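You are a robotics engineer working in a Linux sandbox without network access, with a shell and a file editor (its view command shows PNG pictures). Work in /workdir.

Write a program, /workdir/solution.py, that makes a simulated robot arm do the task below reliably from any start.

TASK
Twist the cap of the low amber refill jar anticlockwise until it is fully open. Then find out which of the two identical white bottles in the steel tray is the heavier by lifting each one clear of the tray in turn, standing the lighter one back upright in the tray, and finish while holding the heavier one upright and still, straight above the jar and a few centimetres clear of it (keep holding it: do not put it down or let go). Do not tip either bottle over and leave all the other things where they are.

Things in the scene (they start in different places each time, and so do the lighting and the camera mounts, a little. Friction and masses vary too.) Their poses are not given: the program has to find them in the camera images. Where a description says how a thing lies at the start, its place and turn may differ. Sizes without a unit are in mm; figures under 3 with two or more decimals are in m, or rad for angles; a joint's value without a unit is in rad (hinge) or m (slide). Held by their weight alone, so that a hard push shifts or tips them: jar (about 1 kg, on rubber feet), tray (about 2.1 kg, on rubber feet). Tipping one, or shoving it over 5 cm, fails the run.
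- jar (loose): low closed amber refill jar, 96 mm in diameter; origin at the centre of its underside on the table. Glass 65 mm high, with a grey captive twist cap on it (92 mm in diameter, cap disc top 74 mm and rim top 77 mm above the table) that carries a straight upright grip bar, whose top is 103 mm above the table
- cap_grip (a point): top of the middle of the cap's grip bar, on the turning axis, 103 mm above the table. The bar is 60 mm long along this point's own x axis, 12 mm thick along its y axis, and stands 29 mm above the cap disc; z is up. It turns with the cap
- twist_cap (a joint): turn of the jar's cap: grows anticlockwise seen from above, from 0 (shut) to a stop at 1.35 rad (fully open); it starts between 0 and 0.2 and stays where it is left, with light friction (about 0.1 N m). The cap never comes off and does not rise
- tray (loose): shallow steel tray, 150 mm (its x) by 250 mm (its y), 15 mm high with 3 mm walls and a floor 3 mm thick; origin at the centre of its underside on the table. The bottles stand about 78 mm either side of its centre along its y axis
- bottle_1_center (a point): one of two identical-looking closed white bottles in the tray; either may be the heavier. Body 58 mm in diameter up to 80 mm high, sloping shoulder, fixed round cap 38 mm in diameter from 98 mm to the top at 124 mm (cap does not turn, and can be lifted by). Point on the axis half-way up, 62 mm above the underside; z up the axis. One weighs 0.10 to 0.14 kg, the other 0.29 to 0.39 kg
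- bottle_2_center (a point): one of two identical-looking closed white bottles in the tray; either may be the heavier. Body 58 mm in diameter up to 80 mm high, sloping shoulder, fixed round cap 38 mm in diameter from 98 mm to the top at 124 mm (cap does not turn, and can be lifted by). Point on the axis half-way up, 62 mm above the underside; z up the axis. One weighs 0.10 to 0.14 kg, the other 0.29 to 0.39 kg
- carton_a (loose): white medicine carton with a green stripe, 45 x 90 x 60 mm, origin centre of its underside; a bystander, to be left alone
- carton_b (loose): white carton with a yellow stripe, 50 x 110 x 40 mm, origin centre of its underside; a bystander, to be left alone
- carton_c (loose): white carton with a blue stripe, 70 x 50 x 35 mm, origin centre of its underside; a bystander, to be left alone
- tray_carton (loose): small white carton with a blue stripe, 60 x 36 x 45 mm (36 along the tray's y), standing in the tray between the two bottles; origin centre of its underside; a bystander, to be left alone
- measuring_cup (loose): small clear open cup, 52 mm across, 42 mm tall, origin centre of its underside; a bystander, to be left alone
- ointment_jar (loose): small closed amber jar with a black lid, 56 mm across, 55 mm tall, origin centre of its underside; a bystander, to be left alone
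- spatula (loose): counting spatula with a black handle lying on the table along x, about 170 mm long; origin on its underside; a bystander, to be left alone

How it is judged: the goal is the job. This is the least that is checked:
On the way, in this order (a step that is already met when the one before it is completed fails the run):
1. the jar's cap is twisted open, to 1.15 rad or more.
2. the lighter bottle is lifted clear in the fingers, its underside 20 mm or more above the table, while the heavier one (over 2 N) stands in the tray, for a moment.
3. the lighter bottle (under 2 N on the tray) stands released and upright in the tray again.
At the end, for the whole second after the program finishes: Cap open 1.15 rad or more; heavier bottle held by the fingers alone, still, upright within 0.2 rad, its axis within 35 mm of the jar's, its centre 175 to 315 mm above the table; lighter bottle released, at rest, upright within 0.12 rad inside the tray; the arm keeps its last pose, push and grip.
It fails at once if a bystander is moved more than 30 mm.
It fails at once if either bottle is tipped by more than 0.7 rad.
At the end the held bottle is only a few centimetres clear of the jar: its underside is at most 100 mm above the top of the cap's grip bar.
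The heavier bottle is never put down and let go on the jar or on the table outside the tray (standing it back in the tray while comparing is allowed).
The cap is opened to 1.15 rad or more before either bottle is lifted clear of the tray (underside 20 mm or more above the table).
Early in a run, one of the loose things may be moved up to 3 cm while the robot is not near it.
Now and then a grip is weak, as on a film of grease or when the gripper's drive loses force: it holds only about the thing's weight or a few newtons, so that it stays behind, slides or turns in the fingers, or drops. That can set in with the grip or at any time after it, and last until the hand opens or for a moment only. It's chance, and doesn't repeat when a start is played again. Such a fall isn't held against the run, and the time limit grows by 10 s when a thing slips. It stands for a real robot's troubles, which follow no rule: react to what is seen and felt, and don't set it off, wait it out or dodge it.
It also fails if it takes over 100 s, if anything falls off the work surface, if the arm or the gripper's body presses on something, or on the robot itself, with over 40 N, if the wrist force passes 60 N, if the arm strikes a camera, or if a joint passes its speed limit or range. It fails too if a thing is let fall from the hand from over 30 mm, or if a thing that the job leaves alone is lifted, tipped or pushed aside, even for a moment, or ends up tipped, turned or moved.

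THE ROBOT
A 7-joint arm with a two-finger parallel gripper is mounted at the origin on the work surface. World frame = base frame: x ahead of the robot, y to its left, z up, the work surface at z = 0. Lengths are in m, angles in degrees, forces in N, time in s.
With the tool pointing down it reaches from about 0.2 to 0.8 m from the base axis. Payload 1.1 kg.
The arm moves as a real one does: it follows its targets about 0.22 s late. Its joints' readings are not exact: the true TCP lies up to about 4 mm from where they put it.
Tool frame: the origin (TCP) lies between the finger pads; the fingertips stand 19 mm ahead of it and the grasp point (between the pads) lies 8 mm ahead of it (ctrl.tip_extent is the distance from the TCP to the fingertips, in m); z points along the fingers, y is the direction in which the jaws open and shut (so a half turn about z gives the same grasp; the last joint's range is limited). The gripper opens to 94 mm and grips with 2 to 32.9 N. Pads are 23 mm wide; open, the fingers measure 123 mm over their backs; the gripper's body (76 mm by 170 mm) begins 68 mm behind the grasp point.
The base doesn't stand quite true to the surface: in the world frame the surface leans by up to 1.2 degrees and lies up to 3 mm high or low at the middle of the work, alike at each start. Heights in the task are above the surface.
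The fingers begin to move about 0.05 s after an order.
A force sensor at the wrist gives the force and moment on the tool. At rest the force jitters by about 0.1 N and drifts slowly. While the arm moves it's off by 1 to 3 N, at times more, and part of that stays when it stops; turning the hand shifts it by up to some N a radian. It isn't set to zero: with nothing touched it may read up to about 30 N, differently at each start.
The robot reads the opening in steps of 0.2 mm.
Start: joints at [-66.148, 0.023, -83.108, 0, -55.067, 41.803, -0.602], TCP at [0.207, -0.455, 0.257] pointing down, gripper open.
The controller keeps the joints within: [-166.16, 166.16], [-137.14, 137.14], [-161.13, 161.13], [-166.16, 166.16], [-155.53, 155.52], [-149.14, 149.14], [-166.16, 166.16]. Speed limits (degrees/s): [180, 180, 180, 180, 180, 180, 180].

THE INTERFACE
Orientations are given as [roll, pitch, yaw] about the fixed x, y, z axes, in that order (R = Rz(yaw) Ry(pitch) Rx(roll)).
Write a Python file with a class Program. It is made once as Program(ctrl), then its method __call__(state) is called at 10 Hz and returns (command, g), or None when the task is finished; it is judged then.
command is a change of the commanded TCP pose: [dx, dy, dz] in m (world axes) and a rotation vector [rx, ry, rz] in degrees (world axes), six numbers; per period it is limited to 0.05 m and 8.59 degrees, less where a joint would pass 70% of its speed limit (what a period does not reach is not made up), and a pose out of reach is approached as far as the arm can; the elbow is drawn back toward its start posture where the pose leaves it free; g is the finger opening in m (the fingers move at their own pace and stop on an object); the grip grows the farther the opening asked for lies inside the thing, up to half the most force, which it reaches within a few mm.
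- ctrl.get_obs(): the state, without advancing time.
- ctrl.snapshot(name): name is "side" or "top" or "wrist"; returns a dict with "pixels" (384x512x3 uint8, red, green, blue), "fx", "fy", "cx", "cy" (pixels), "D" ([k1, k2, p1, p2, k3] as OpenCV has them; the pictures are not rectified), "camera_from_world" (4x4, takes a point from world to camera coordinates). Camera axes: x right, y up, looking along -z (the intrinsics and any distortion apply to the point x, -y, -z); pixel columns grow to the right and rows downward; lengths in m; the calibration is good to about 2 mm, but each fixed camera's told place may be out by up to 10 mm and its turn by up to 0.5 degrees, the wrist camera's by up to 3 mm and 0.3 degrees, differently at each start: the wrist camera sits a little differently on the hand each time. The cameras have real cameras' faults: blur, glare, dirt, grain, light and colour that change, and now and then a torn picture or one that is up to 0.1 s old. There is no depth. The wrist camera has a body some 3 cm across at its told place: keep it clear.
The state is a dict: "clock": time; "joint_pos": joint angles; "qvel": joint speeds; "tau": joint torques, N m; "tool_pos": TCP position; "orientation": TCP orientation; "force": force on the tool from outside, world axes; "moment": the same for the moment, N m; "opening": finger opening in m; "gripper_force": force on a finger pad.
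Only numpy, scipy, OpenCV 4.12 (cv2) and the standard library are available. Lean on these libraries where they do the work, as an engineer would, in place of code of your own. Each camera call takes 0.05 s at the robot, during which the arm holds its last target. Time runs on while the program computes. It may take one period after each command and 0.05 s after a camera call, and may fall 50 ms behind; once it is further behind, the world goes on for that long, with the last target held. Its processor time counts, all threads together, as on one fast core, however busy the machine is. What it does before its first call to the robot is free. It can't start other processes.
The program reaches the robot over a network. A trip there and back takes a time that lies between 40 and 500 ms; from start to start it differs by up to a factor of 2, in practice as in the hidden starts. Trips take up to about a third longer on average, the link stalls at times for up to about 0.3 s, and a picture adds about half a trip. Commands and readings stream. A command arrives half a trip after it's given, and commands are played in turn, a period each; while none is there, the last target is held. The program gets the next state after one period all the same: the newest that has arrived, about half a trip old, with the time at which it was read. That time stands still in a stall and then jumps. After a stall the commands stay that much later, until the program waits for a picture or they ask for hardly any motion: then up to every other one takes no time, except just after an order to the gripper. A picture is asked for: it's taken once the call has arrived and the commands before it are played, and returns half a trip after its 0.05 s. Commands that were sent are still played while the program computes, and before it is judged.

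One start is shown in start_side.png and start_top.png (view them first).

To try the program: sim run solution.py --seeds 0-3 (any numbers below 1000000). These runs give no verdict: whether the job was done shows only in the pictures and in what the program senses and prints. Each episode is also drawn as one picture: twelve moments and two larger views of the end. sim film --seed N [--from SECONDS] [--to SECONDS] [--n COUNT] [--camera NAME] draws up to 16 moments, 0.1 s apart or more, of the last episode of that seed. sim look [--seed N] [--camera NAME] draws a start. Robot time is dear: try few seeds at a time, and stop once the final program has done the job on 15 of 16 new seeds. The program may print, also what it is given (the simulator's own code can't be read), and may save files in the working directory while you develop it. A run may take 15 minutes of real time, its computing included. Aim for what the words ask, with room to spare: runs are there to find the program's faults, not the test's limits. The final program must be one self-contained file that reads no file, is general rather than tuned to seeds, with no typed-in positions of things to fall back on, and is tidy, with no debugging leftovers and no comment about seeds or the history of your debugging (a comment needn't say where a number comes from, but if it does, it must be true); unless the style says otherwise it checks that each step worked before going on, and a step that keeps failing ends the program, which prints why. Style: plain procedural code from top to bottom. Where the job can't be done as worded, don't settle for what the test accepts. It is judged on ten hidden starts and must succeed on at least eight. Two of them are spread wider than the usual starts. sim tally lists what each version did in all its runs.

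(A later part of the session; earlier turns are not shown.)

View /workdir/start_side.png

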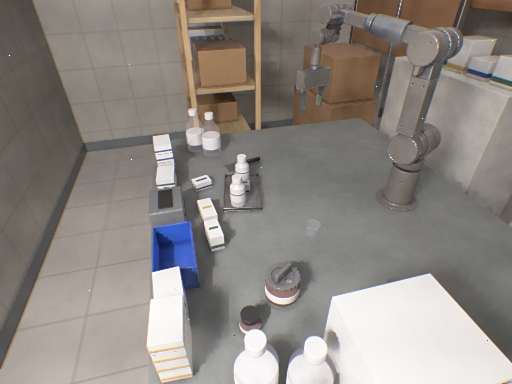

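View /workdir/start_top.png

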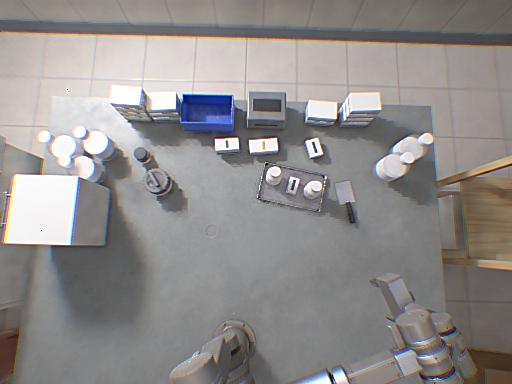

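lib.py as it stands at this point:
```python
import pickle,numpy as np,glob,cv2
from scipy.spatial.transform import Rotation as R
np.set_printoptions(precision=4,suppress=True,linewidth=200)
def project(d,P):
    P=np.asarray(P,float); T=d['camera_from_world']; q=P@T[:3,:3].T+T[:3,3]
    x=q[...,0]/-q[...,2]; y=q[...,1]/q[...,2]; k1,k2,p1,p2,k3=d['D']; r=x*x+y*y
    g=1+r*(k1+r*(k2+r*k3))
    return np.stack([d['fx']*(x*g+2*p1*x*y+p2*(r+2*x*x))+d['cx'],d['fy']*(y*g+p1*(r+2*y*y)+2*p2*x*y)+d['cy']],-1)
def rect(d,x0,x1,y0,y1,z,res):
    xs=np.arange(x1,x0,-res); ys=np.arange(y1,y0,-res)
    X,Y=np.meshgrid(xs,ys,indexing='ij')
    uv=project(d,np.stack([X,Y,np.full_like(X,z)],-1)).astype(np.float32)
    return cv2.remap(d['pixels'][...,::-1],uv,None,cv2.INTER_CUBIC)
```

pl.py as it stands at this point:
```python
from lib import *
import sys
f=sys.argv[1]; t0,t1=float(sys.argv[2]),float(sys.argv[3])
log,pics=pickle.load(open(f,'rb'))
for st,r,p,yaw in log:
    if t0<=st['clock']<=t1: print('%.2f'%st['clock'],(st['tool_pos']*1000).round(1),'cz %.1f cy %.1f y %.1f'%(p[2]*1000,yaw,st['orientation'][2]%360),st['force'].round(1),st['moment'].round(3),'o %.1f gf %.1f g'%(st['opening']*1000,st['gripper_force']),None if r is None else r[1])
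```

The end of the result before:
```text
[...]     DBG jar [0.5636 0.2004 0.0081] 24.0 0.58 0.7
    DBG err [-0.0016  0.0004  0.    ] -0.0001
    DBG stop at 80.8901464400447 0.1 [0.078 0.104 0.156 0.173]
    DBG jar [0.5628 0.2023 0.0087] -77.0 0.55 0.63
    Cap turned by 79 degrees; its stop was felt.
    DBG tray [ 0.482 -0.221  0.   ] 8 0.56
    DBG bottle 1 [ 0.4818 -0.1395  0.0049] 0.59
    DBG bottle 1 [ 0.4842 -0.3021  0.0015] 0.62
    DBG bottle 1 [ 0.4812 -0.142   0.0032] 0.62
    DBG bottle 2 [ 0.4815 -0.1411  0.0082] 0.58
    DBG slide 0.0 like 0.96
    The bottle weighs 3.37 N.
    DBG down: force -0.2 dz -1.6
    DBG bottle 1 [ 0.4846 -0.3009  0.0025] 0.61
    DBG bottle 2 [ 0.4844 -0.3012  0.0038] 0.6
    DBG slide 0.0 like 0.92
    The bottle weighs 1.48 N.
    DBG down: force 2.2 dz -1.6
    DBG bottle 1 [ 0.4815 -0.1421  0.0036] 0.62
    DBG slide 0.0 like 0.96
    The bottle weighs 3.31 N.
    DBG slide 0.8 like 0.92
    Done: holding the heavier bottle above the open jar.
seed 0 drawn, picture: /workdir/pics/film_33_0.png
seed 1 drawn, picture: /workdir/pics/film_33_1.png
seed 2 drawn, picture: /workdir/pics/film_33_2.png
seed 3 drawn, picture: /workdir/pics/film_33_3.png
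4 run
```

```bash
cd /workdir; cat > plot.py <<'E'
from lib import *
import sys
def plot(series,t,w=900,h=150,title=''):
    im=np.full((h,w,3),255,np.uint8); lo=min(s.min() for s in series); hi=max(s.max() for s in series)+1e-9
    for s,c in zip(series,[(0,0,255),(0,150,0),(255,0,0)]):
        cv2.polylines(im,[np.c_[(t-t[0])/(t[-1]-t[0])*(w-1),(hi-s)/(hi-lo)*(h-20)+15].astype(np.int32)],False,c,1,cv2.LINE_AA)
    cv2.putText(im,'%s %.3f..%.3f  t %.1f..%.1f'%(title,lo,hi,t[0],t[-1]),(2,12),0,.45,(0,0,0),1); im[-1]=0; im[:,-1]=0
    return im
cols=[]
for f in sys.argv[1:]:
    log,pics=pickle.load(open(f,'rb'))
    L=[l for l in log if abs(l[0]['opening']-.012)<.006 and l[0]['gripper_force']>0.5]
    g=lambda k:np.array([l[0][k] for l in L]); t=g('clock'); i0=[l[0]['clock'] for l in log].index(t[0])-3; s0=log[i0][0]
    yaw=g('orientation')[:,2]%360; yaw-=yaw[0]
    cols.append(np.vstack([plot([yaw],t,480,title=f[-8:]+' yaw'),plot([s0['moment'][2]-g('moment')[:,2]],t,480,250,title='Mz'),plot(list((g('force')-s0['force']).T),t,480,title='F'),plot(list((g('tool_pos')-s0['tool_pos']).T*1000)[2:]+[np.array([l[2][2]-L[0][2][2] for l in L])*1000],t,480,title='z'),plot([g('opening')*1000,g('gripper_force')],t,480,title='op')]))
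cv2.imwrite('m1.png',np.vstack([np.hstack(cols[i:i+4]+[cols[0]*0]*(4-len(cols[i:i+4]))) for i in range(0,len(cols),4)]))
E
python3 plot.py data/r_1799219226390211.pkl data/r_1799219226392305.pkl data/r_1799219226377834.pkl data/r_1799219226382098.pkl
python3 pl.py data/r_1799219226392305.pkl 24.5 32; echo;  python3 pl.py data/r_1799219226377834.pkl 25 33.5
```

View /workdir/m1.png

```text
24.56 [494.1  52.6 136.9] cz 129.4 cy 180.0 y 180.0 [ 1.6 -0.4 -2.3] [-0.015 -0.036 -0.01 ] o 94.1 gf 0.0 g 0.094
24.66 [493.8  52.5 133. ] cz 129.4 cy 180.0 y 180.0 [ 2.2 -0.2 -2.4] [-0.019 -0.032 -0.009] o 94.1 gf 0.0 g 0.094
24.76 [493.9  52.5 131.6] cz 129.4 cy 180.0 y 180.0 [ 2.5 -0.3 -2.2] [-0.013 -0.035 -0.005] o 94.1 gf 0.0 g 0.094
24.86 [493.9  52.5 131.1] cz 129.4 cy 180.0 y 180.0 [ 2.3 -0.6 -1.7] [-0.016 -0.029  0.01 ] o 94.1 gf 0.0 g 0.094
24.96 [493.8  52.5 130.8] cz 129.4 cy 180.0 y 180.0 [ 2.4 -0.4 -1.8] [-0.014 -0.035 -0.006] o 94.1 gf 0.0 g 0.094
25.06 [493.8  52.5 130.5] cz 129.4 cy 180.0 y 180.0 [ 2.2 -0.4 -1.9] [-0.023 -0.035  0.003] o 94.1 gf 0.0 g 0.094
25.16 [493.7  52.5 130.4] cz 129.4 cy 180.0 y 180.0 [ 2.4 -0.5 -1.9] [-0.019 -0.036  0.   ] o 94.1 gf 0.0 g 0.094
25.26 [493.7  52.5 130.3] cz 129.4 cy 180.0 y 180.0 [ 2.3 -0.5 -1.7] [-0.015 -0.031 -0.004] o 94.1 gf 0.0 g 0.027999999999999997
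25.36 [493.7  52.5 130.3] cz 129.4 cy 180.0 y 180.0 [ 2.3 -0.4 -1.9] [-0.015 -0.027 -0.003] o 94.1 gf 0.0 g 0.027999999999999997
25.46 [493.6  52.5 130.2] cz 129.4 cy 180.0 y 180.0 [ 2.3 -0.5 -1.8] [-0.013 -0.035 -0.003] o 85.6 gf 0.0 g 0.027999999999999997
25.56 [493.6  52.5 130.2] cz 129.4 cy 180.0 y 180.0 [ 2.4 -0.5 -1.8] [-0.018 -0.038 -0.001] o 66.9 gf 0.0 g 0.027999999999999997
25.66 [493.6  52.5 130.2] cz 129.4 cy 180.0 y 180.0 [ 2.2 -0.5 -1.8] [-0.016 -0.036 -0.004] o 46.6 gf 0.0 g 0.027999999999999997
25.76 [493.6  52.5 130.2] cz 130.2 cy 180.0 y 180.0 [ 2.3 -1.  -1.5] [-0.062 -0.028  0.002] o 37.6 gf 16.4 g 0.027999999999999997
26.02 [493.6  52.5 130.2] cz 132.5 cy 180.0 y 180.0 [ 2.2 -0.9 -1.7] [-0.081 -0.036 -0.004] o 37.6 gf 16.4 g 0.027999999999999997
26.12 [493.6  52.5 130.2] cz 135.9 cy 180.0 y 180.0 [ 2.3 -0.9 -1.5] [-0.082 -0.038  0.001] o 37.6 gf 16.4 g 0.027999999999999997
26.22 [493.6  52.5 130.2] cz 140.0 cy 180.0 y 180.0 [ 2.3 -1.  -1.5] [-0.079 -0.033 -0.002] o 37.6 gf 16.4 g 0.027999999999999997
26.31 [493.6  52.5 130.2] cz 144.4 cy 180.0 y 180.0 [ 2.3 -1.  -1.6] [-0.075 -0.043 -0.005] o 37.6 gf 16.4 g 0.027999999999999997
26.42 [493.   52.5 130.3] cz 148.8 cy 180.0 y 180.0 [ 3.5 -0.5 -1.5] [ 0.034 -0.319 -0.005] o 37.6 gf 16.4 g 0.027999999999999997
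26.52 [490.6  52.3 130.9] cz 152.9 cy 180.0 y 180.0 [ 2.  -0.4 -6. ] [-0.001  0.045 -0.   ] o 37.6 gf 16.4 g 0.027999999999999997
26.62 [490.7  52.3 135.2] cz 156.3 cy 180.0 y 180.0 [ 2.1 -0.2 -6.7] [-0.007 -0.03  -0.007] o 37.6 gf 16.4 g 0.027999999999999997
26.72 [492.5  52.4 142.2] cz 158.6 cy 180.0 y 180.0 [ 1.6 -0.5 -5.4] [-0.007 -0.067 -0.001] o 37.6 gf 16.4 g 0.027999999999999997
26.82 [493.3  52.5 148.3] cz 159.4 cy 180.0 y 180.0 [ 1.7 -0.9 -5.5] [-0.008 -0.045  0.004] o 37.6 gf 16.4 g 0.027999999999999997
26.92 [493.5  52.5 153. ] cz 159.4 cy 180.0 y 180.0 [ 1.9 -0.2 -5.1] [-0.01  -0.036 -0.004] o 37.6 gf 16.4 g 0.027999999999999997
27.02 [493.6  52.6 156.4] cz 159.4 cy 180.0 y 180.0 [ 2.3 -0.3 -5.2] [-0.017 -0.039  0.001] o 37.6 gf 16.4 g 0.027999999999999997
27.12 [493.7  52.6 158.5] cz 159.4 cy 180.0 y 180.0 [ 2.1 -0.6 -5.3] [-0.019 -0.028  0.004] o 37.6 gf 16.4 g 0.027999999999999997
27.22 [493.6  52.6 159.4] cz 159.4 cy 180.0 y 180.0 [ 2.3 -0.6 -5.5] [-0.016 -0.033 -0.008] o 37.6 gf 16.4 g 0.027999999999999997
27.32 [493.6  52.6 159.8] cz 159.4 cy 180.0 y 180.0 [ 2.3 -0.5 -5.6] [-0.017 -0.036 -0.005] o 37.6 gf 16.4 g 0.027999999999999997
27.42 [493.5  52.5 159.9] cz 159.4 cy 180.0 y 180.0 [ 2.2 -0.5 -5.7] [-0.008 -0.037  0.001] o 37.6 gf 16.4 g 0.027999999999999997
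27.52 [493.6  52.5 160. ] cz 159.4 cy 180.0 y 180.0 [ 2.2 -0.6 -5.6] [-0.014 -0.04  -0.007] o 37.6 gf 16.4 g 0.027999999999999997
27.62 [493.6  52.6 160.1] cz 159.4 cy 180.0 y 180.0 [ 2.3 -0.5 -5.6] [-0.012 -0.031 -0.001] o 37.6 gf 16.4 g 0.027999999999999997
27.71 [493.6  52.6 160.2] cz 159.4 cy 180.0 y 180.0 [ 2.3 -0.5 -5.7] [-0.013 -0.035 -0.003] o 37.6 gf 16.4 g 0.027999999999999997
27.82 [493.6  52.6 160.2] cz 157.3 cy 180.0 y 180.0 [ 2.2 -0.5 -5.6] [-0.015 -0.037 -0.001] o 37.6 gf 16.4 g 0.027999999999999997
28.07 [493.6  52.6 160.2] cz 153.5 cy 180.0 y 180.0 [ 2.3 -0.5 -5.7] [-0.009 -0.037 -0.002] o 37.6 gf 16.4 g 0.027999999999999997
28.18 [493.6  52.6 160.2] cz 151.4 cy 180.0 y 180.0 [ 2.3 -0.6 -5.7] [-0.009 -0.041 -0.007] o 37.6 gf 16.4 g 0.027999999999999997
28.27 [493.6  52.6 160.2] cz 151.4 cy 180.0 y 180.0 [ 2.2 -0.6 -5.7] [-0.01  -0.034  0.006] o 37.6 gf 16.4 g 0.027999999999999997
28.38 [494.2  52.6 160.2] cz 151.4 cy 180.0 y 180.0 [ 2.  -0.7 -5.7] [-0.014  0.006  0.   ] o 37.6 gf 16.4 g 0.027999999999999997
28.48 [495.2  52.7 159.9] cz 151.4 cy 180.0 y 180.0 [ 2.6 -0.6 -5.1] [-0.011 -0.053 -0.006] o 37.6 gf 16.4 g 0.027999999999999997
28.57 [494.8  52.7 158. ] cz 151.4 cy 180.0 y 180.0 [ 2.2 -0.7 -5.3] [-0.007 -0.024 -0.007] o 37.6 gf 16.4 g 0.027999999999999997
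28.68 [494.3  52.6 156.5] cz 151.4 cy 180.0 y 180.0 [ 2.1 -0.6 -5.5] [-0.016 -0.022  0.   ] o 37.6 gf 16.4 g 0.027999999999999997
28.77 [494.2  52.6 155. ] cz 151.4 cy 180.0 y 180.0 [ 2.4 -0.5 -5.2] [-0.011 -0.026 -0.005] o 37.6 gf 16.4 g 0.027999999999999997
28.88 [493.8  52.6 153.7] cz 151.4 cy 180.0 y 180.0 [ 2.2 -0.4 -5.2] [-0.014 -0.019 -0.002] o 37.6 gf 16.4 g 0.027999999999999997
28.98 [493.7  52.6 152.9] cz 148.6 cy 180.0 y 180.0 [ 2.3 -0.3 -5.4] [-0.009 -0.024 -0.005] o 37.6 gf 16.4 g 0.027999999999999997
29.07 [493.7  52.6 152.6] cz 142.4 cy 180.0 y 180.0 [ 2.3 -0.5 -5.4] [-0.01  -0.026 -0.001] o 37.6 gf 16.4 g 0.027999999999999997
29.18 [493.7  52.6 152.3] cz 136.2 cy 180.0 y 180.0 [ 2.  -0.4 -5.2] [-0.014 -0.021 -0.006] o 37.6 gf 16.4 g 0.027999999999999997
29.27 [493.9  52.6 150.9] cz 133.4 cy 180.0 y 180.0 [ 2.  -0.4 -5.1] [-0.009 -0.028 -0.001] o 37.6 gf 16.4 g 0.027999999999999997
29.38 [493.9  52.6 147.1] cz 132.7 cy 180.0 y 180.0 [ 2.1  0.2 -5. ] [-0.008 -0.035 -0.003] o 37.6 gf 16.4 g 0.027999999999999997
29.48 [493.6  52.6 141.9] cz 132.0 cy 180.0 y 180.0 [ 2.  -0.3 -5.6] [-0.016 -0.025 -0.004] o 37.6 gf 16.4 g 0.027999999999999997
29.57 [493.3  52.5 137.5] cz 131.3 cy 180.0 y 180.0 [ 2.6 -0.5 -5.8] [-0.013 -0.024 -0.   ] o 37.6 gf 16.4 g 0.027999999999999997
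29.68 [493.4  52.5 135.2] cz 130.6 cy 180.0 y 180.0 [ 2.3 -0.2 -3. ] [ 0.003 -0.017 -0.005] o 37.8 gf 9.2 g 0.027999999999999997
29.77 [494.2  52.5 135. ] cz 129.9 cy 180.0 y 180.0 [ 0.9 -1.5  0.1] [-0.168  0.165  0.013] o 37.6 gf 16.5 g 0.027999999999999997
29.88 [494.4  52.5 135. ] cz 129.9 cy 180.0 y 180.0 [ 0.1 -2.4  7.1] [-0.347  0.395  0.011] o 37.6 gf 16.5 g 0.027999999999999997
29.98 [494.7  52.5 135. ] cz 129.9 cy 180.0 y 180.0 [-0.6 -2.7  9.7] [-0.415  0.534  0.009] o 37.6 gf 16.5 g 0.027999999999999997
30.07 [494.9  52.5 134.9] cz 129.9 cy 180.0 y 180.0 [-1.1 -3.  12.1] [-0.459  0.653  0.009] o 37.6 gf 16.5 g 0.027999999999999997
30.17 [495.   52.5 135. ] cz 129.9 cy 180.0 y 180.0 [-1.5 -3.  12.9] [-0.477  0.701  0.018] o 37.6 gf 16.5 g 0.027999999999999997
30.27 [495.   52.5 135. ] cz 129.9 cy 180.0 y 180.0 [-1.6 -3.  13.5] [-0.49   0.73   0.005] o 37.6 gf 16.5 g 0.027999999999999997
30.38 [495.   52.5 135. ] cz 129.9 cy 180.0 y 180.0 [-1.6 -3.  13.7] [-0.493  0.738  0.002] o 37.6 gf 16.5 g 0.027999999999999997
30.48 [495.   52.5 135. ] cz 129.9 cy 180.0 y 180.0 [-1.6 -2.9 13.8] [-0.497  0.753  0.015] o 37.6 gf 16.5 g 0.027999999999999997
30.57 [495.   52.5 135. ] cz 129.9 cy 180.0 y 180.0 [-1.6 -3.  13.7] [-0.495  0.75   0.01 ] o 37.6 gf 16.5 g 0.027999999999999997
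30.68 [495.1  52.5 135. ] cz 129.9 cy 180.0 y 180.0 [-1.6 -3.  13.7] [-0.494  0.761  0.007] o 37.6 gf 16.5 g 0.027999999999999997
30.77 [495.1  52.5 135. ] cz 129.9 cy 180.0 y 180.0 [-1.8 -3.  13.8] [-0.496  0.749  0.007] o 37.6 gf 16.5 g 0.027999999999999997
30.88 [495.1  52.5 135. ] cz 129.9 cy 180.0 y 180.0 [-1.7 -3.  13.8] [-0.495  0.752  0.007] o 37.6 gf 16.5 g 0.027999999999999997
30.98 [495.1  52.5 135. ] cz 129.9 cy 180.0 y 180.0 [-1.7 -3.  13.7] [-0.494  0.757  0.01 ] o 37.6 gf 16.5 g 0.027999999999999997
31.07 [495.1  52.5 135. ] cz 129.9 cy 180.0 y 180.0 [-1.7 -3.  13.8] [-0.495  0.749  0.006] o 37.6 gf 16.5 g 0.027999999999999997
31.18 [495.1  52.5 135. ] cz 129.9 cy 180.0 y 180.0 [-1.7 -2.9 13.8] [-0.5    0.761  0.008] o 37.6 gf 16.5 g 0.027999999999999997
31.27 [495.1  52.5 135. ] cz 129.9 cy 180.0 y 180.0 [-1.7 -3.2 13.9] [-0.497  0.754 -0.   ] o 37.6 gf 16.5 g 0.027999999999999997
31.38 [495.1  52.5 135. ] cz 129.9 cy 180.0 y 180.0 [-1.8 -3.1 13.8] [-0.502  0.757  0.006] o 37.6 gf 16.5 g 0.027999999999999997
31.48 [495.1  52.5 135. ] cz 129.9 cy 180.0 y 180.0 [-1.7 -3.  13.9] [-0.499  0.762  0.001] o 37.6 gf 16.5 g 0.027999999999999997
31.57 [495.1  52.5 135. ] cz 129.9 cy 180.0 y 180.0 [-1.7 -3.1 13.7] [-0.496  0.759  0.003] o 37.6 gf 16.5 g 0.027999999999999997
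31.68 [495.1  52.5 135. ] cz 129.9 cy 180.0 y 180.0 [-1.7 -3.  13.9] [-0.502  0.76   0.012] o 37.6 gf 16.5 g 0.027999999999999997
31.77 [495.1  52.5 135. ] cz 129.9 cy 180.0 y 180.0 [-1.7 -3.  13.9] [-0.502  0.769  0.003] o 37.6 gf 16.5 g 0.027999999999999997
31.88 [495.1  52.5 135. ] cz 129.9 cy 180.0 y 180.0 [-1.8 -3.  13.9] [-0.501  0.764  0.003] o 37.6 gf 16.5 g 0.094
31.98 [495.1  52.5 135. ] cz 129.9 cy 180.0 y 180.0 [-1.8 -3.  14. ] [-0.502  0.768  0.001] o 37.6 gf 16.5 g 0.094

25.08 [ 576.3 -176.3  131.2] cz 125.6 cy 180.0 y 180.0 [-0.6 -0.5 -7.2] [-0.099  0.013  0.013] o 94.1 gf 0.0 g 0.094
25.18 [ 576.2 -176.3  128.5] cz 125.6 cy 180.0 y 180.0 [-0.  -0.  -6.8] [-0.107  0.014  0.006] o 94.1 gf 0.0 g 0.094
25.27 [ 576.3 -176.3  127.7] cz 125.6 cy 180.0 y 180.0 [-0.4 -0.4 -6.6] [-0.107  0.016  0.004] o 94.1 gf 0.0 g 0.094
25.38 [ 576.3 -176.3  127.2] cz 125.6 cy 180.0 y 180.0 [-0.5 -0.2 -6.7] [-0.106  0.011  0.003] o 94.1 gf 0.0 g 0.094
25.48 [ 576.2 -176.3  126.9] cz 125.6 cy 180.0 y 180.0 [-0.6 -0.3 -6.6] [-0.105  0.012  0.003] o 94.1 gf 0.0 g 0.094
25.57 [ 576.2 -176.3  126.7] cz 125.6 cy 180.0 y 180.0 [-0.4 -0.4 -6.5] [-0.105  0.008  0.004] o 94.1 gf 0.0 g 0.094
25.68 [ 576.2 -176.3  126.6] cz 125.6 cy 180.0 y 180.0 [-0.4 -0.3 -6.5] [-0.102  0.014  0.007] o 94.1 gf 0.0 g 0.027999999999999997
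25.77 [ 576.2 -176.3  126.5] cz 125.6 cy 180.0 y 180.0 [-0.5 -0.3 -6.5] [-0.106  0.009  0.001] o 94.1 gf 0.0 g 0.027999999999999997
25.88 [ 576.2 -176.3  126.5] cz 125.6 cy 180.0 y 180.0 [-0.4 -0.4 -6.5] [-0.102  0.01   0.005] o 93.7 gf 0.0 g 0.027999999999999997
25.98 [ 576.2 -176.3  126.5] cz 125.6 cy 180.0 y 180.0 [-0.4 -0.3 -6.5] [-0.108  0.01   0.005] o 78.4 gf 0.0 g 0.027999999999999997
26.08 [ 576.2 -176.3  126.5] cz 125.6 cy 180.0 y 180.0 [-0.4 -0.4 -6.4] [-0.103  0.013  0.006] o 58.5 gf 0.0 g 0.027999999999999997
26.18 [ 576.3 -176.3  126.4] cz 125.6 cy 180.0 y 180.0 [-0.4 -0.4 -6.5] [-0.107  0.01   0.006] o 40.0 gf 0.0 g 0.027999999999999997
26.28 [ 576.3 -176.3  126.5] cz 126.4 cy 180.0 y 180.0 [-0.5 -0.6 -6.2] [-0.095  0.024  0.011] o 37.6 gf 16.4 g 0.027999999999999997
26.63 [ 576.3 -176.3  126.5] cz 128.7 cy 180.0 y 180.0 [-0.4 -0.7 -6.1] [-0.109  0.029  0.007] o 37.6 gf 16.4 g 0.027999999999999997
26.73 [ 576.3 -176.3  126.5] cz 132.1 cy 180.0 y 180.0 [-0.7 -0.6 -5.9] [-0.048  0.081  0.016] o 37.6 gf 16.5 g 0.027999999999999997
26.82 [ 576.3 -176.3  126.4] cz 136.2 cy 180.0 y 180.0 [-0.8 -0.6 -5.9] [-0.059  0.086  0.009] o 37.6 gf 16.5 g 0.027999999999999997
26.92 [ 576.3 -176.3  126.5] cz 140.6 cy 180.0 y 180.0 [-0.6 -0.7 -5.9] [-0.08   0.052  0.006] o 37.6 gf 16.5 g 0.027999999999999997
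27.02 [ 576.  -176.3  126.5] cz 145.0 cy 180.0 y 180.0 [ 0.5 -1.4 -4.4] [-0.275 -0.182  0.   ] o 37.6 gf 16.4 g 0.027999999999999997
27.13 [ 573.6 -175.5  126.5] cz 149.1 cy 180.0 y 180.0 [-0.2 -0.  -9.9] [-0.104 -0.079 -0.003] o 37.6 gf 16.4 g 0.027999999999999997
27.23 [ 571.8 -174.9  127.9] cz 152.5 cy 180.0 y 180.0 [ -0.4  -0.3 -11.3] [-0.069  0.086  0.002] o 37.6 gf 16.4 g 0.027999999999999997
27.32 [ 573.2 -175.3  132.7] cz 154.8 cy 180.0 y 180.0 [ -0.3   0.  -10.8] [-0.102 -0.001  0.009] o 37.6 gf 16.4 g 0.027999999999999997
27.43 [ 574.7 -175.8  139.8] cz 155.6 cy 180.0 y 180.0 [ -1.3  -0.  -10.4] [-0.106 -0.007  0.006] o 37.6 gf 16.4 g 0.027999999999999997
27.53 [ 575.6 -176.1  146.5] cz 155.6 cy 180.0 y 180.0 [ -0.6  -0.3 -10.3] [-0.1    0.008  0.009] o 37.6 gf 16.4 g 0.027999999999999997
27.62 [ 575.8 -176.2  150.6] cz 155.6 cy 180.0 y 180.0 [ -0.4  -0.6 -10.6] [-0.103  0.011  0.003] o 37.6 gf 16.4 g 0.027999999999999997
27.73 [ 575.9 -176.2  153.7] cz 155.6 cy 180.0 y 180.0 [ -0.4   0.4 -10.2] [-0.1    0.011  0.004] o 37.6 gf 16.4 g 0.027999999999999997
27.82 [ 576.  -176.2  155. ] cz 155.6 cy 180.0 y 180.0 [ -0.4  -0.4 -10.4] [-0.102  0.013 -0.001] o 37.6 gf 16.4 g 0.027999999999999997
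27.93 [ 575.9 -176.2  155.8] cz 155.6 cy 180.0 y 180.0 [ -0.5  -0.2 -10.5] [-0.099  0.014  0.006] o 37.6 gf 16.4 g 0.027999999999999997
28.03 [ 575.9 -176.2  156. ] cz 155.6 cy 180.0 y 180.0 [ -0.4  -0.3 -10.4] [-0.103  0.014  0.003] o 37.6 gf 16.4 g 0.027999999999999997
28.12 [ 575.9 -176.2  156.2] cz 155.6 cy 180.0 y 180.0 [ -0.5  -0.2 -10.4] [-0.1    0.014  0.011] o 37.6 gf 16.4 g 0.027999999999999997
28.23 [ 575.9 -176.2  156.3] cz 155.6 cy 180.0 y 180.0 [ -0.3  -0.2 -10.3] [-0.105  0.019  0.005] o 37.6 gf 16.4 g 0.027999999999999997
28.33 [ 576.  -176.2  156.3] cz 155.6 cy 180.0 y 180.0 [ -0.5  -0.2 -10.3] [-0.099  0.011  0.006] o 37.6 gf 16.4 g 0.027999999999999997
28.36 [ 576.  -176.2  156.4] cz 155.6 cy 180.0 y 180.0 [ -0.5  -0.2 -10.4] [-0.101  0.013  0.006] o 37.6 gf 16.4 g 0.027999999999999997
28.53 [ 576.  -176.2  156.4] cz 153.5 cy 180.0 y 180.0 [ -0.4  -0.2 -10.4] [-0.101  0.018  0.002] o 37.6 gf 16.4 g 0.027999999999999997
28.93 [ 576.  -176.2  156.4] cz 149.7 cy 180.0 y 180.0 [ -0.3  -0.1 -10.4] [-0.104  0.02   0.006] o 37.6 gf 16.4 g 0.027999999999999997
29.02 [ 576.  -176.2  156.4] cz 147.6 cy 180.0 y 180.0 [ -0.5  -0.2 -10.4] [-0.101  0.02   0.002] o 37.6 gf 16.4 g 0.027999999999999997
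29.12 [ 576.  -176.2  156.4] cz 147.6 cy 180.0 y 180.0 [ -0.4  -0.3 -10.4] [-0.096  0.017  0.008] o 37.6 gf 16.4 g 0.027999999999999997
29.22 [ 576.  -176.2  156.4] cz 147.6 cy 180.0 y 180.0 [ -0.3  -0.3 -10.4] [-0.103  0.014  0.006] o 37.6 gf 16.4 g 0.027999999999999997
29.32 [ 577.1 -176.6  156.4] cz 147.6 cy 180.0 y 180.0 [ -0.2  -0.3 -10.7] [-0.107 -0.022  0.002] o 37.6 gf 16.4 g 0.027999999999999997
29.43 [ 577.3 -176.6  155.6] cz 147.6 cy 180.0 y 180.0 [  0.1  -0.4 -10.2] [-0.103 -0.008  0.011] o 37.6 gf 16.4 g 0.027999999999999997
29.52 [ 576.8 -176.5  153.7] cz 147.6 cy 180.0 y 180.0 [ -0.3  -0.  -10.2] [-0.093  0.022  0.006] o 37.6 gf 16.4 g 0.027999999999999997
29.62 [ 576.6 -176.4  152.6] cz 147.6 cy 180.0 y 180.0 [ -0.4  -0.5 -10.3] [-0.1    0.026  0.018] o 37.6 gf 16.4 g 0.027999999999999997
29.72 [ 576.5 -176.4  151.7] cz 147.6 cy 180.0 y 180.0 [-0.6  0.1 -9.9] [-0.103  0.012  0.008] o 37.6 gf 16.4 g 0.027999999999999997
29.82 [ 576.2 -176.3  150.1] cz 147.6 cy 180.0 y 180.0 [ -0.5  -0.1 -10.6] [-0.094  0.024  0.003] o 37.6 gf 16.4 g 0.027999999999999997
29.93 [ 576.  -176.2  149.2] cz 144.8 cy 180.0 y 180.0 [ -0.6  -0.6 -10.4] [-0.098  0.023  0.002] o 37.6 gf 16.4 g 0.027999999999999997
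30.02 [ 576.  -176.2  148.8] cz 138.6 cy 180.0 y 180.0 [ -0.7  -0.4 -10.1] [-0.104  0.018  0.003] o 37.6 gf 16.4 g 0.027999999999999997
30.12 [ 576.  -176.2  148.6] cz 132.4 cy 180.0 y 180.0 [ -0.5  -0.3 -10.2] [-0.105  0.015  0.011] o 37.6 gf 16.4 g 0.027999999999999997
30.23 [ 576.2 -176.   148.1] cz 129.6 cy 180.0 y 180.0 [ -0.7   0.4 -10. ] [-0.061  0.017  0.012] o 37.6 gf 16.4 g 0.027999999999999997
30.32 [ 576.5 -175.7  146.1] cz 128.9 cy 180.0 y 180.1 [ -0.   -0.4 -10.2] [-0.088  0.01   0.005] o 37.6 gf 16.4 g 0.027999999999999997
30.43 [ 576.4 -175.6  141.3] cz 128.2 cy 180.0 y 180.1 [ -0.4  -0.3 -10.1] [-0.101  0.012  0.006] o 37.6 gf 16.4 g 0.027999999999999997
30.52 [ 576.1 -175.5  136.4] cz 127.5 cy 180.0 y 180.1 [ -0.4  -0.1 -10.1] [-0.1    0.019  0.008] o 37.6 gf 16.4 g 0.027999999999999997
30.62 [ 575.8 -175.4  132.6] cz 126.8 cy 180.0 y 180.1 [ -0.8  -0.2 -10.5] [-0.102  0.016  0.005] o 37.6 gf 16.4 g 0.027999999999999997
30.71 [ 576.  -175.5  130.8] cz 126.1 cy 180.0 y 180.1 [ -0.8  -0.3 -10.2] [-0.094  0.016 -0.   ] o 37.6 gf 16.4 g 0.027999999999999997
30.82 [ 576.1 -175.9  129.7] cz 125.4 cy 180.0 y 180.1 [ -0.6  -0.4 -10.1] [-0.118  0.022  0.004] o 37.6 gf 16.4 g 0.027999999999999997
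30.92 [ 576.2 -176.   129. ] cz 124.7 cy 180.0 y 180.1 [ -0.4  -0.4 -10.2] [-0.092  0.011  0.005] o 37.6 gf 16.4 g 0.027999999999999997
31.02 [ 576.1 -176.   128.1] cz 124.0 cy 180.0 y 180.1 [ -0.6  -0.5 -10.2] [-0.099  0.014  0.001] o 37.6 gf 16.4 g 0.027999999999999997
31.12 [ 576.1 -176.   127.4] cz 124.0 cy 180.0 y 180.1 [ -0.5  -0.4 -10.4] [-0.085  0.013  0.006] o 37.6 gf 16.4 g 0.027999999999999997
31.22 [ 576.1 -175.9  126.7] cz 124.0 cy 180.0 y 180.1 [ -0.5  -0.3 -10.3] [-0.099  0.02  -0.   ] o 37.6 gf 16.4 g 0.094
31.32 [ 576.3 -176.   126.5] cz 124.0 cy 180.0 y 180.1 [-0.9 -0.2 -7.4] [-0.013  0.142  0.018] o 37.6 gf 16.4 g 0.094
31.43 [ 576.6 -176.1  126.5] cz 124.0 cy 180.0 y 180.1 [-0.6 -0.5 -6.5] [-0.138  0.049  0.001] o 38.4 gf 0.1 g 0.094
31.52 [ 577.  -176.2  126.2] cz 124.0 cy 180.0 y 180.1 [-0.4 -0.1 -6.7] [-0.106  0.013  0.01 ] o 53.3 gf 0.0 g 0.094
31.62 [ 576.7 -176.1  125.8] cz 124.0 cy 180.0 y 180.1 [-0.4 -0.4 -6.6] [-0.108  0.014  0.006] o 73.2 gf 0.0 g 0.094
31.72 [ 576.5 -176.1  125. ] cz 127.3 cy 180.0 y 180.1 [-0.4 -0.2 -6.6] [-0.112  0.018  0.01 ] o 89.4 gf 0.0 g 0.094
31.82 [ 576.4 -176.   124.8] cz 135.7 cy 180.0 y 180.1 [-0.3 -0.3 -6.6] [-0.104  0.013  0.008] o 93.5 gf 0.0 g 0.094
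31.93 [ 576.4 -176.   124.8] cz 146.5 cy 180.0 y 180.1 [-0.3 -0.  -6.5] [-0.107  0.008  0.007] o 93.9 gf 0.0 g 0.094
32.02 [ 576.4 -176.   124.8] cz 157.3 cy 180.0 y 180.1 [-0.4 -0.1 -6.6] [-0.111  0.016  0.008] o 94.1 gf 0.0 g 0.094
32.12 [ 576.1 -176.   124.8] cz 165.7 cy 180.0 y 180.1 [-0.4 -0.5 -6.9] [-0.114 -0.01   0.008] o 94.1 gf 0.0 g 0.094
32.23 [ 573.1 -175.   126.5] cz 169.0 cy 180.0 y 180.1 [-0.7  0.  -7.6] [-0.103  0.035  0.003] o 94.1 gf 0.0 g 0.094
32.32 [ 573.6 -175.2  135.2] cz 169.8 cy 180.0 y 180.1 [-0.4  0.7 -6.7] [-0.108  0.013  0.004] o 94.1 gf 0.0 g 0.094
32.42 [ 575.5 -175.8  149.4] cz 171.9 cy 180.0 y 180.1 [ 0.  -0.2 -6.6] [-0.112  0.012  0.004] o 94.1 gf 0.0 g 0.094
32.48 [ 576.1 -175.9  155.3] cz 175.2 cy 180.0 y 180.1 [-0.3 -0.2 -6.4] [-0.11   0.004  0.005] o 94.1 gf 0.0 g 0.094
32.62 [ 576.2 -176.3  165.9] cz 179.1 cy 180.0 y 180.0 [-0.6 -0.6 -6.7] [-0.1    0.004  0.004] o 94.1 gf 0.0 g 0.094
32.73 [ 574.8 -177.9  168.5] cz 183.5 cy 180.0 y 180.0 [-0.5  0.  -6.5] [-0.099  0.001  0.002] o 94.1 gf 0.0 g 0.094
32.83 [ 572.5 -182.2  170.9] cz 188.1 cy 180.0 y 180.1 [-0.5  0.8 -6.7] [-0.079  0.002  0.006] o 94.1 gf 0.0 g 0.094
32.92 [ 569.  -190.4  175.3] cz 192.5 cy 180.0 y 180.1 [-1.3 -0.4 -7.1] [-0.079 -0.002  0.006] o 94.1 gf 0.0 g 0.094
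33.02 [ 561.4 -203.2  179.6] cz 196.5 cy 180.0 y 180.1 [-0.   0.2 -6.5] [-0.083 -0.004  0.008] o 94.1 gf 0.0 g 0.094
33.12 [ 548.9 -220.   182.4] cz 199.7 cy 180.0 y 180.0 [-0.7 -0.2 -7.6] [-0.094  0.021  0.002] o 94.1 gf 0.0 g 0.094
33.23 [ 537.1 -237.9  186.3] cz 201.9 cy 180.0 y 180.0 [ 0.1 -0.8 -7.9] [-0.098  0.003  0.004] o 94.1 gf 0.0 g 0.094
33.32 [ 525.7 -254.9  190.5] cz 202.7 cy 180.0 y 180.0 [-0.7  0.7 -7.6] [-0.116  0.017  0.001] o 94.1 gf 0.0 g 0.094
33.42 [ 512.5 -274.6  195.1] cz 202.7 cy 180.0 y 180.0 [-0.6 -0.  -6.6] [-0.123  0.023  0.004] o 94.1 gf 0.0 g 0.094
```

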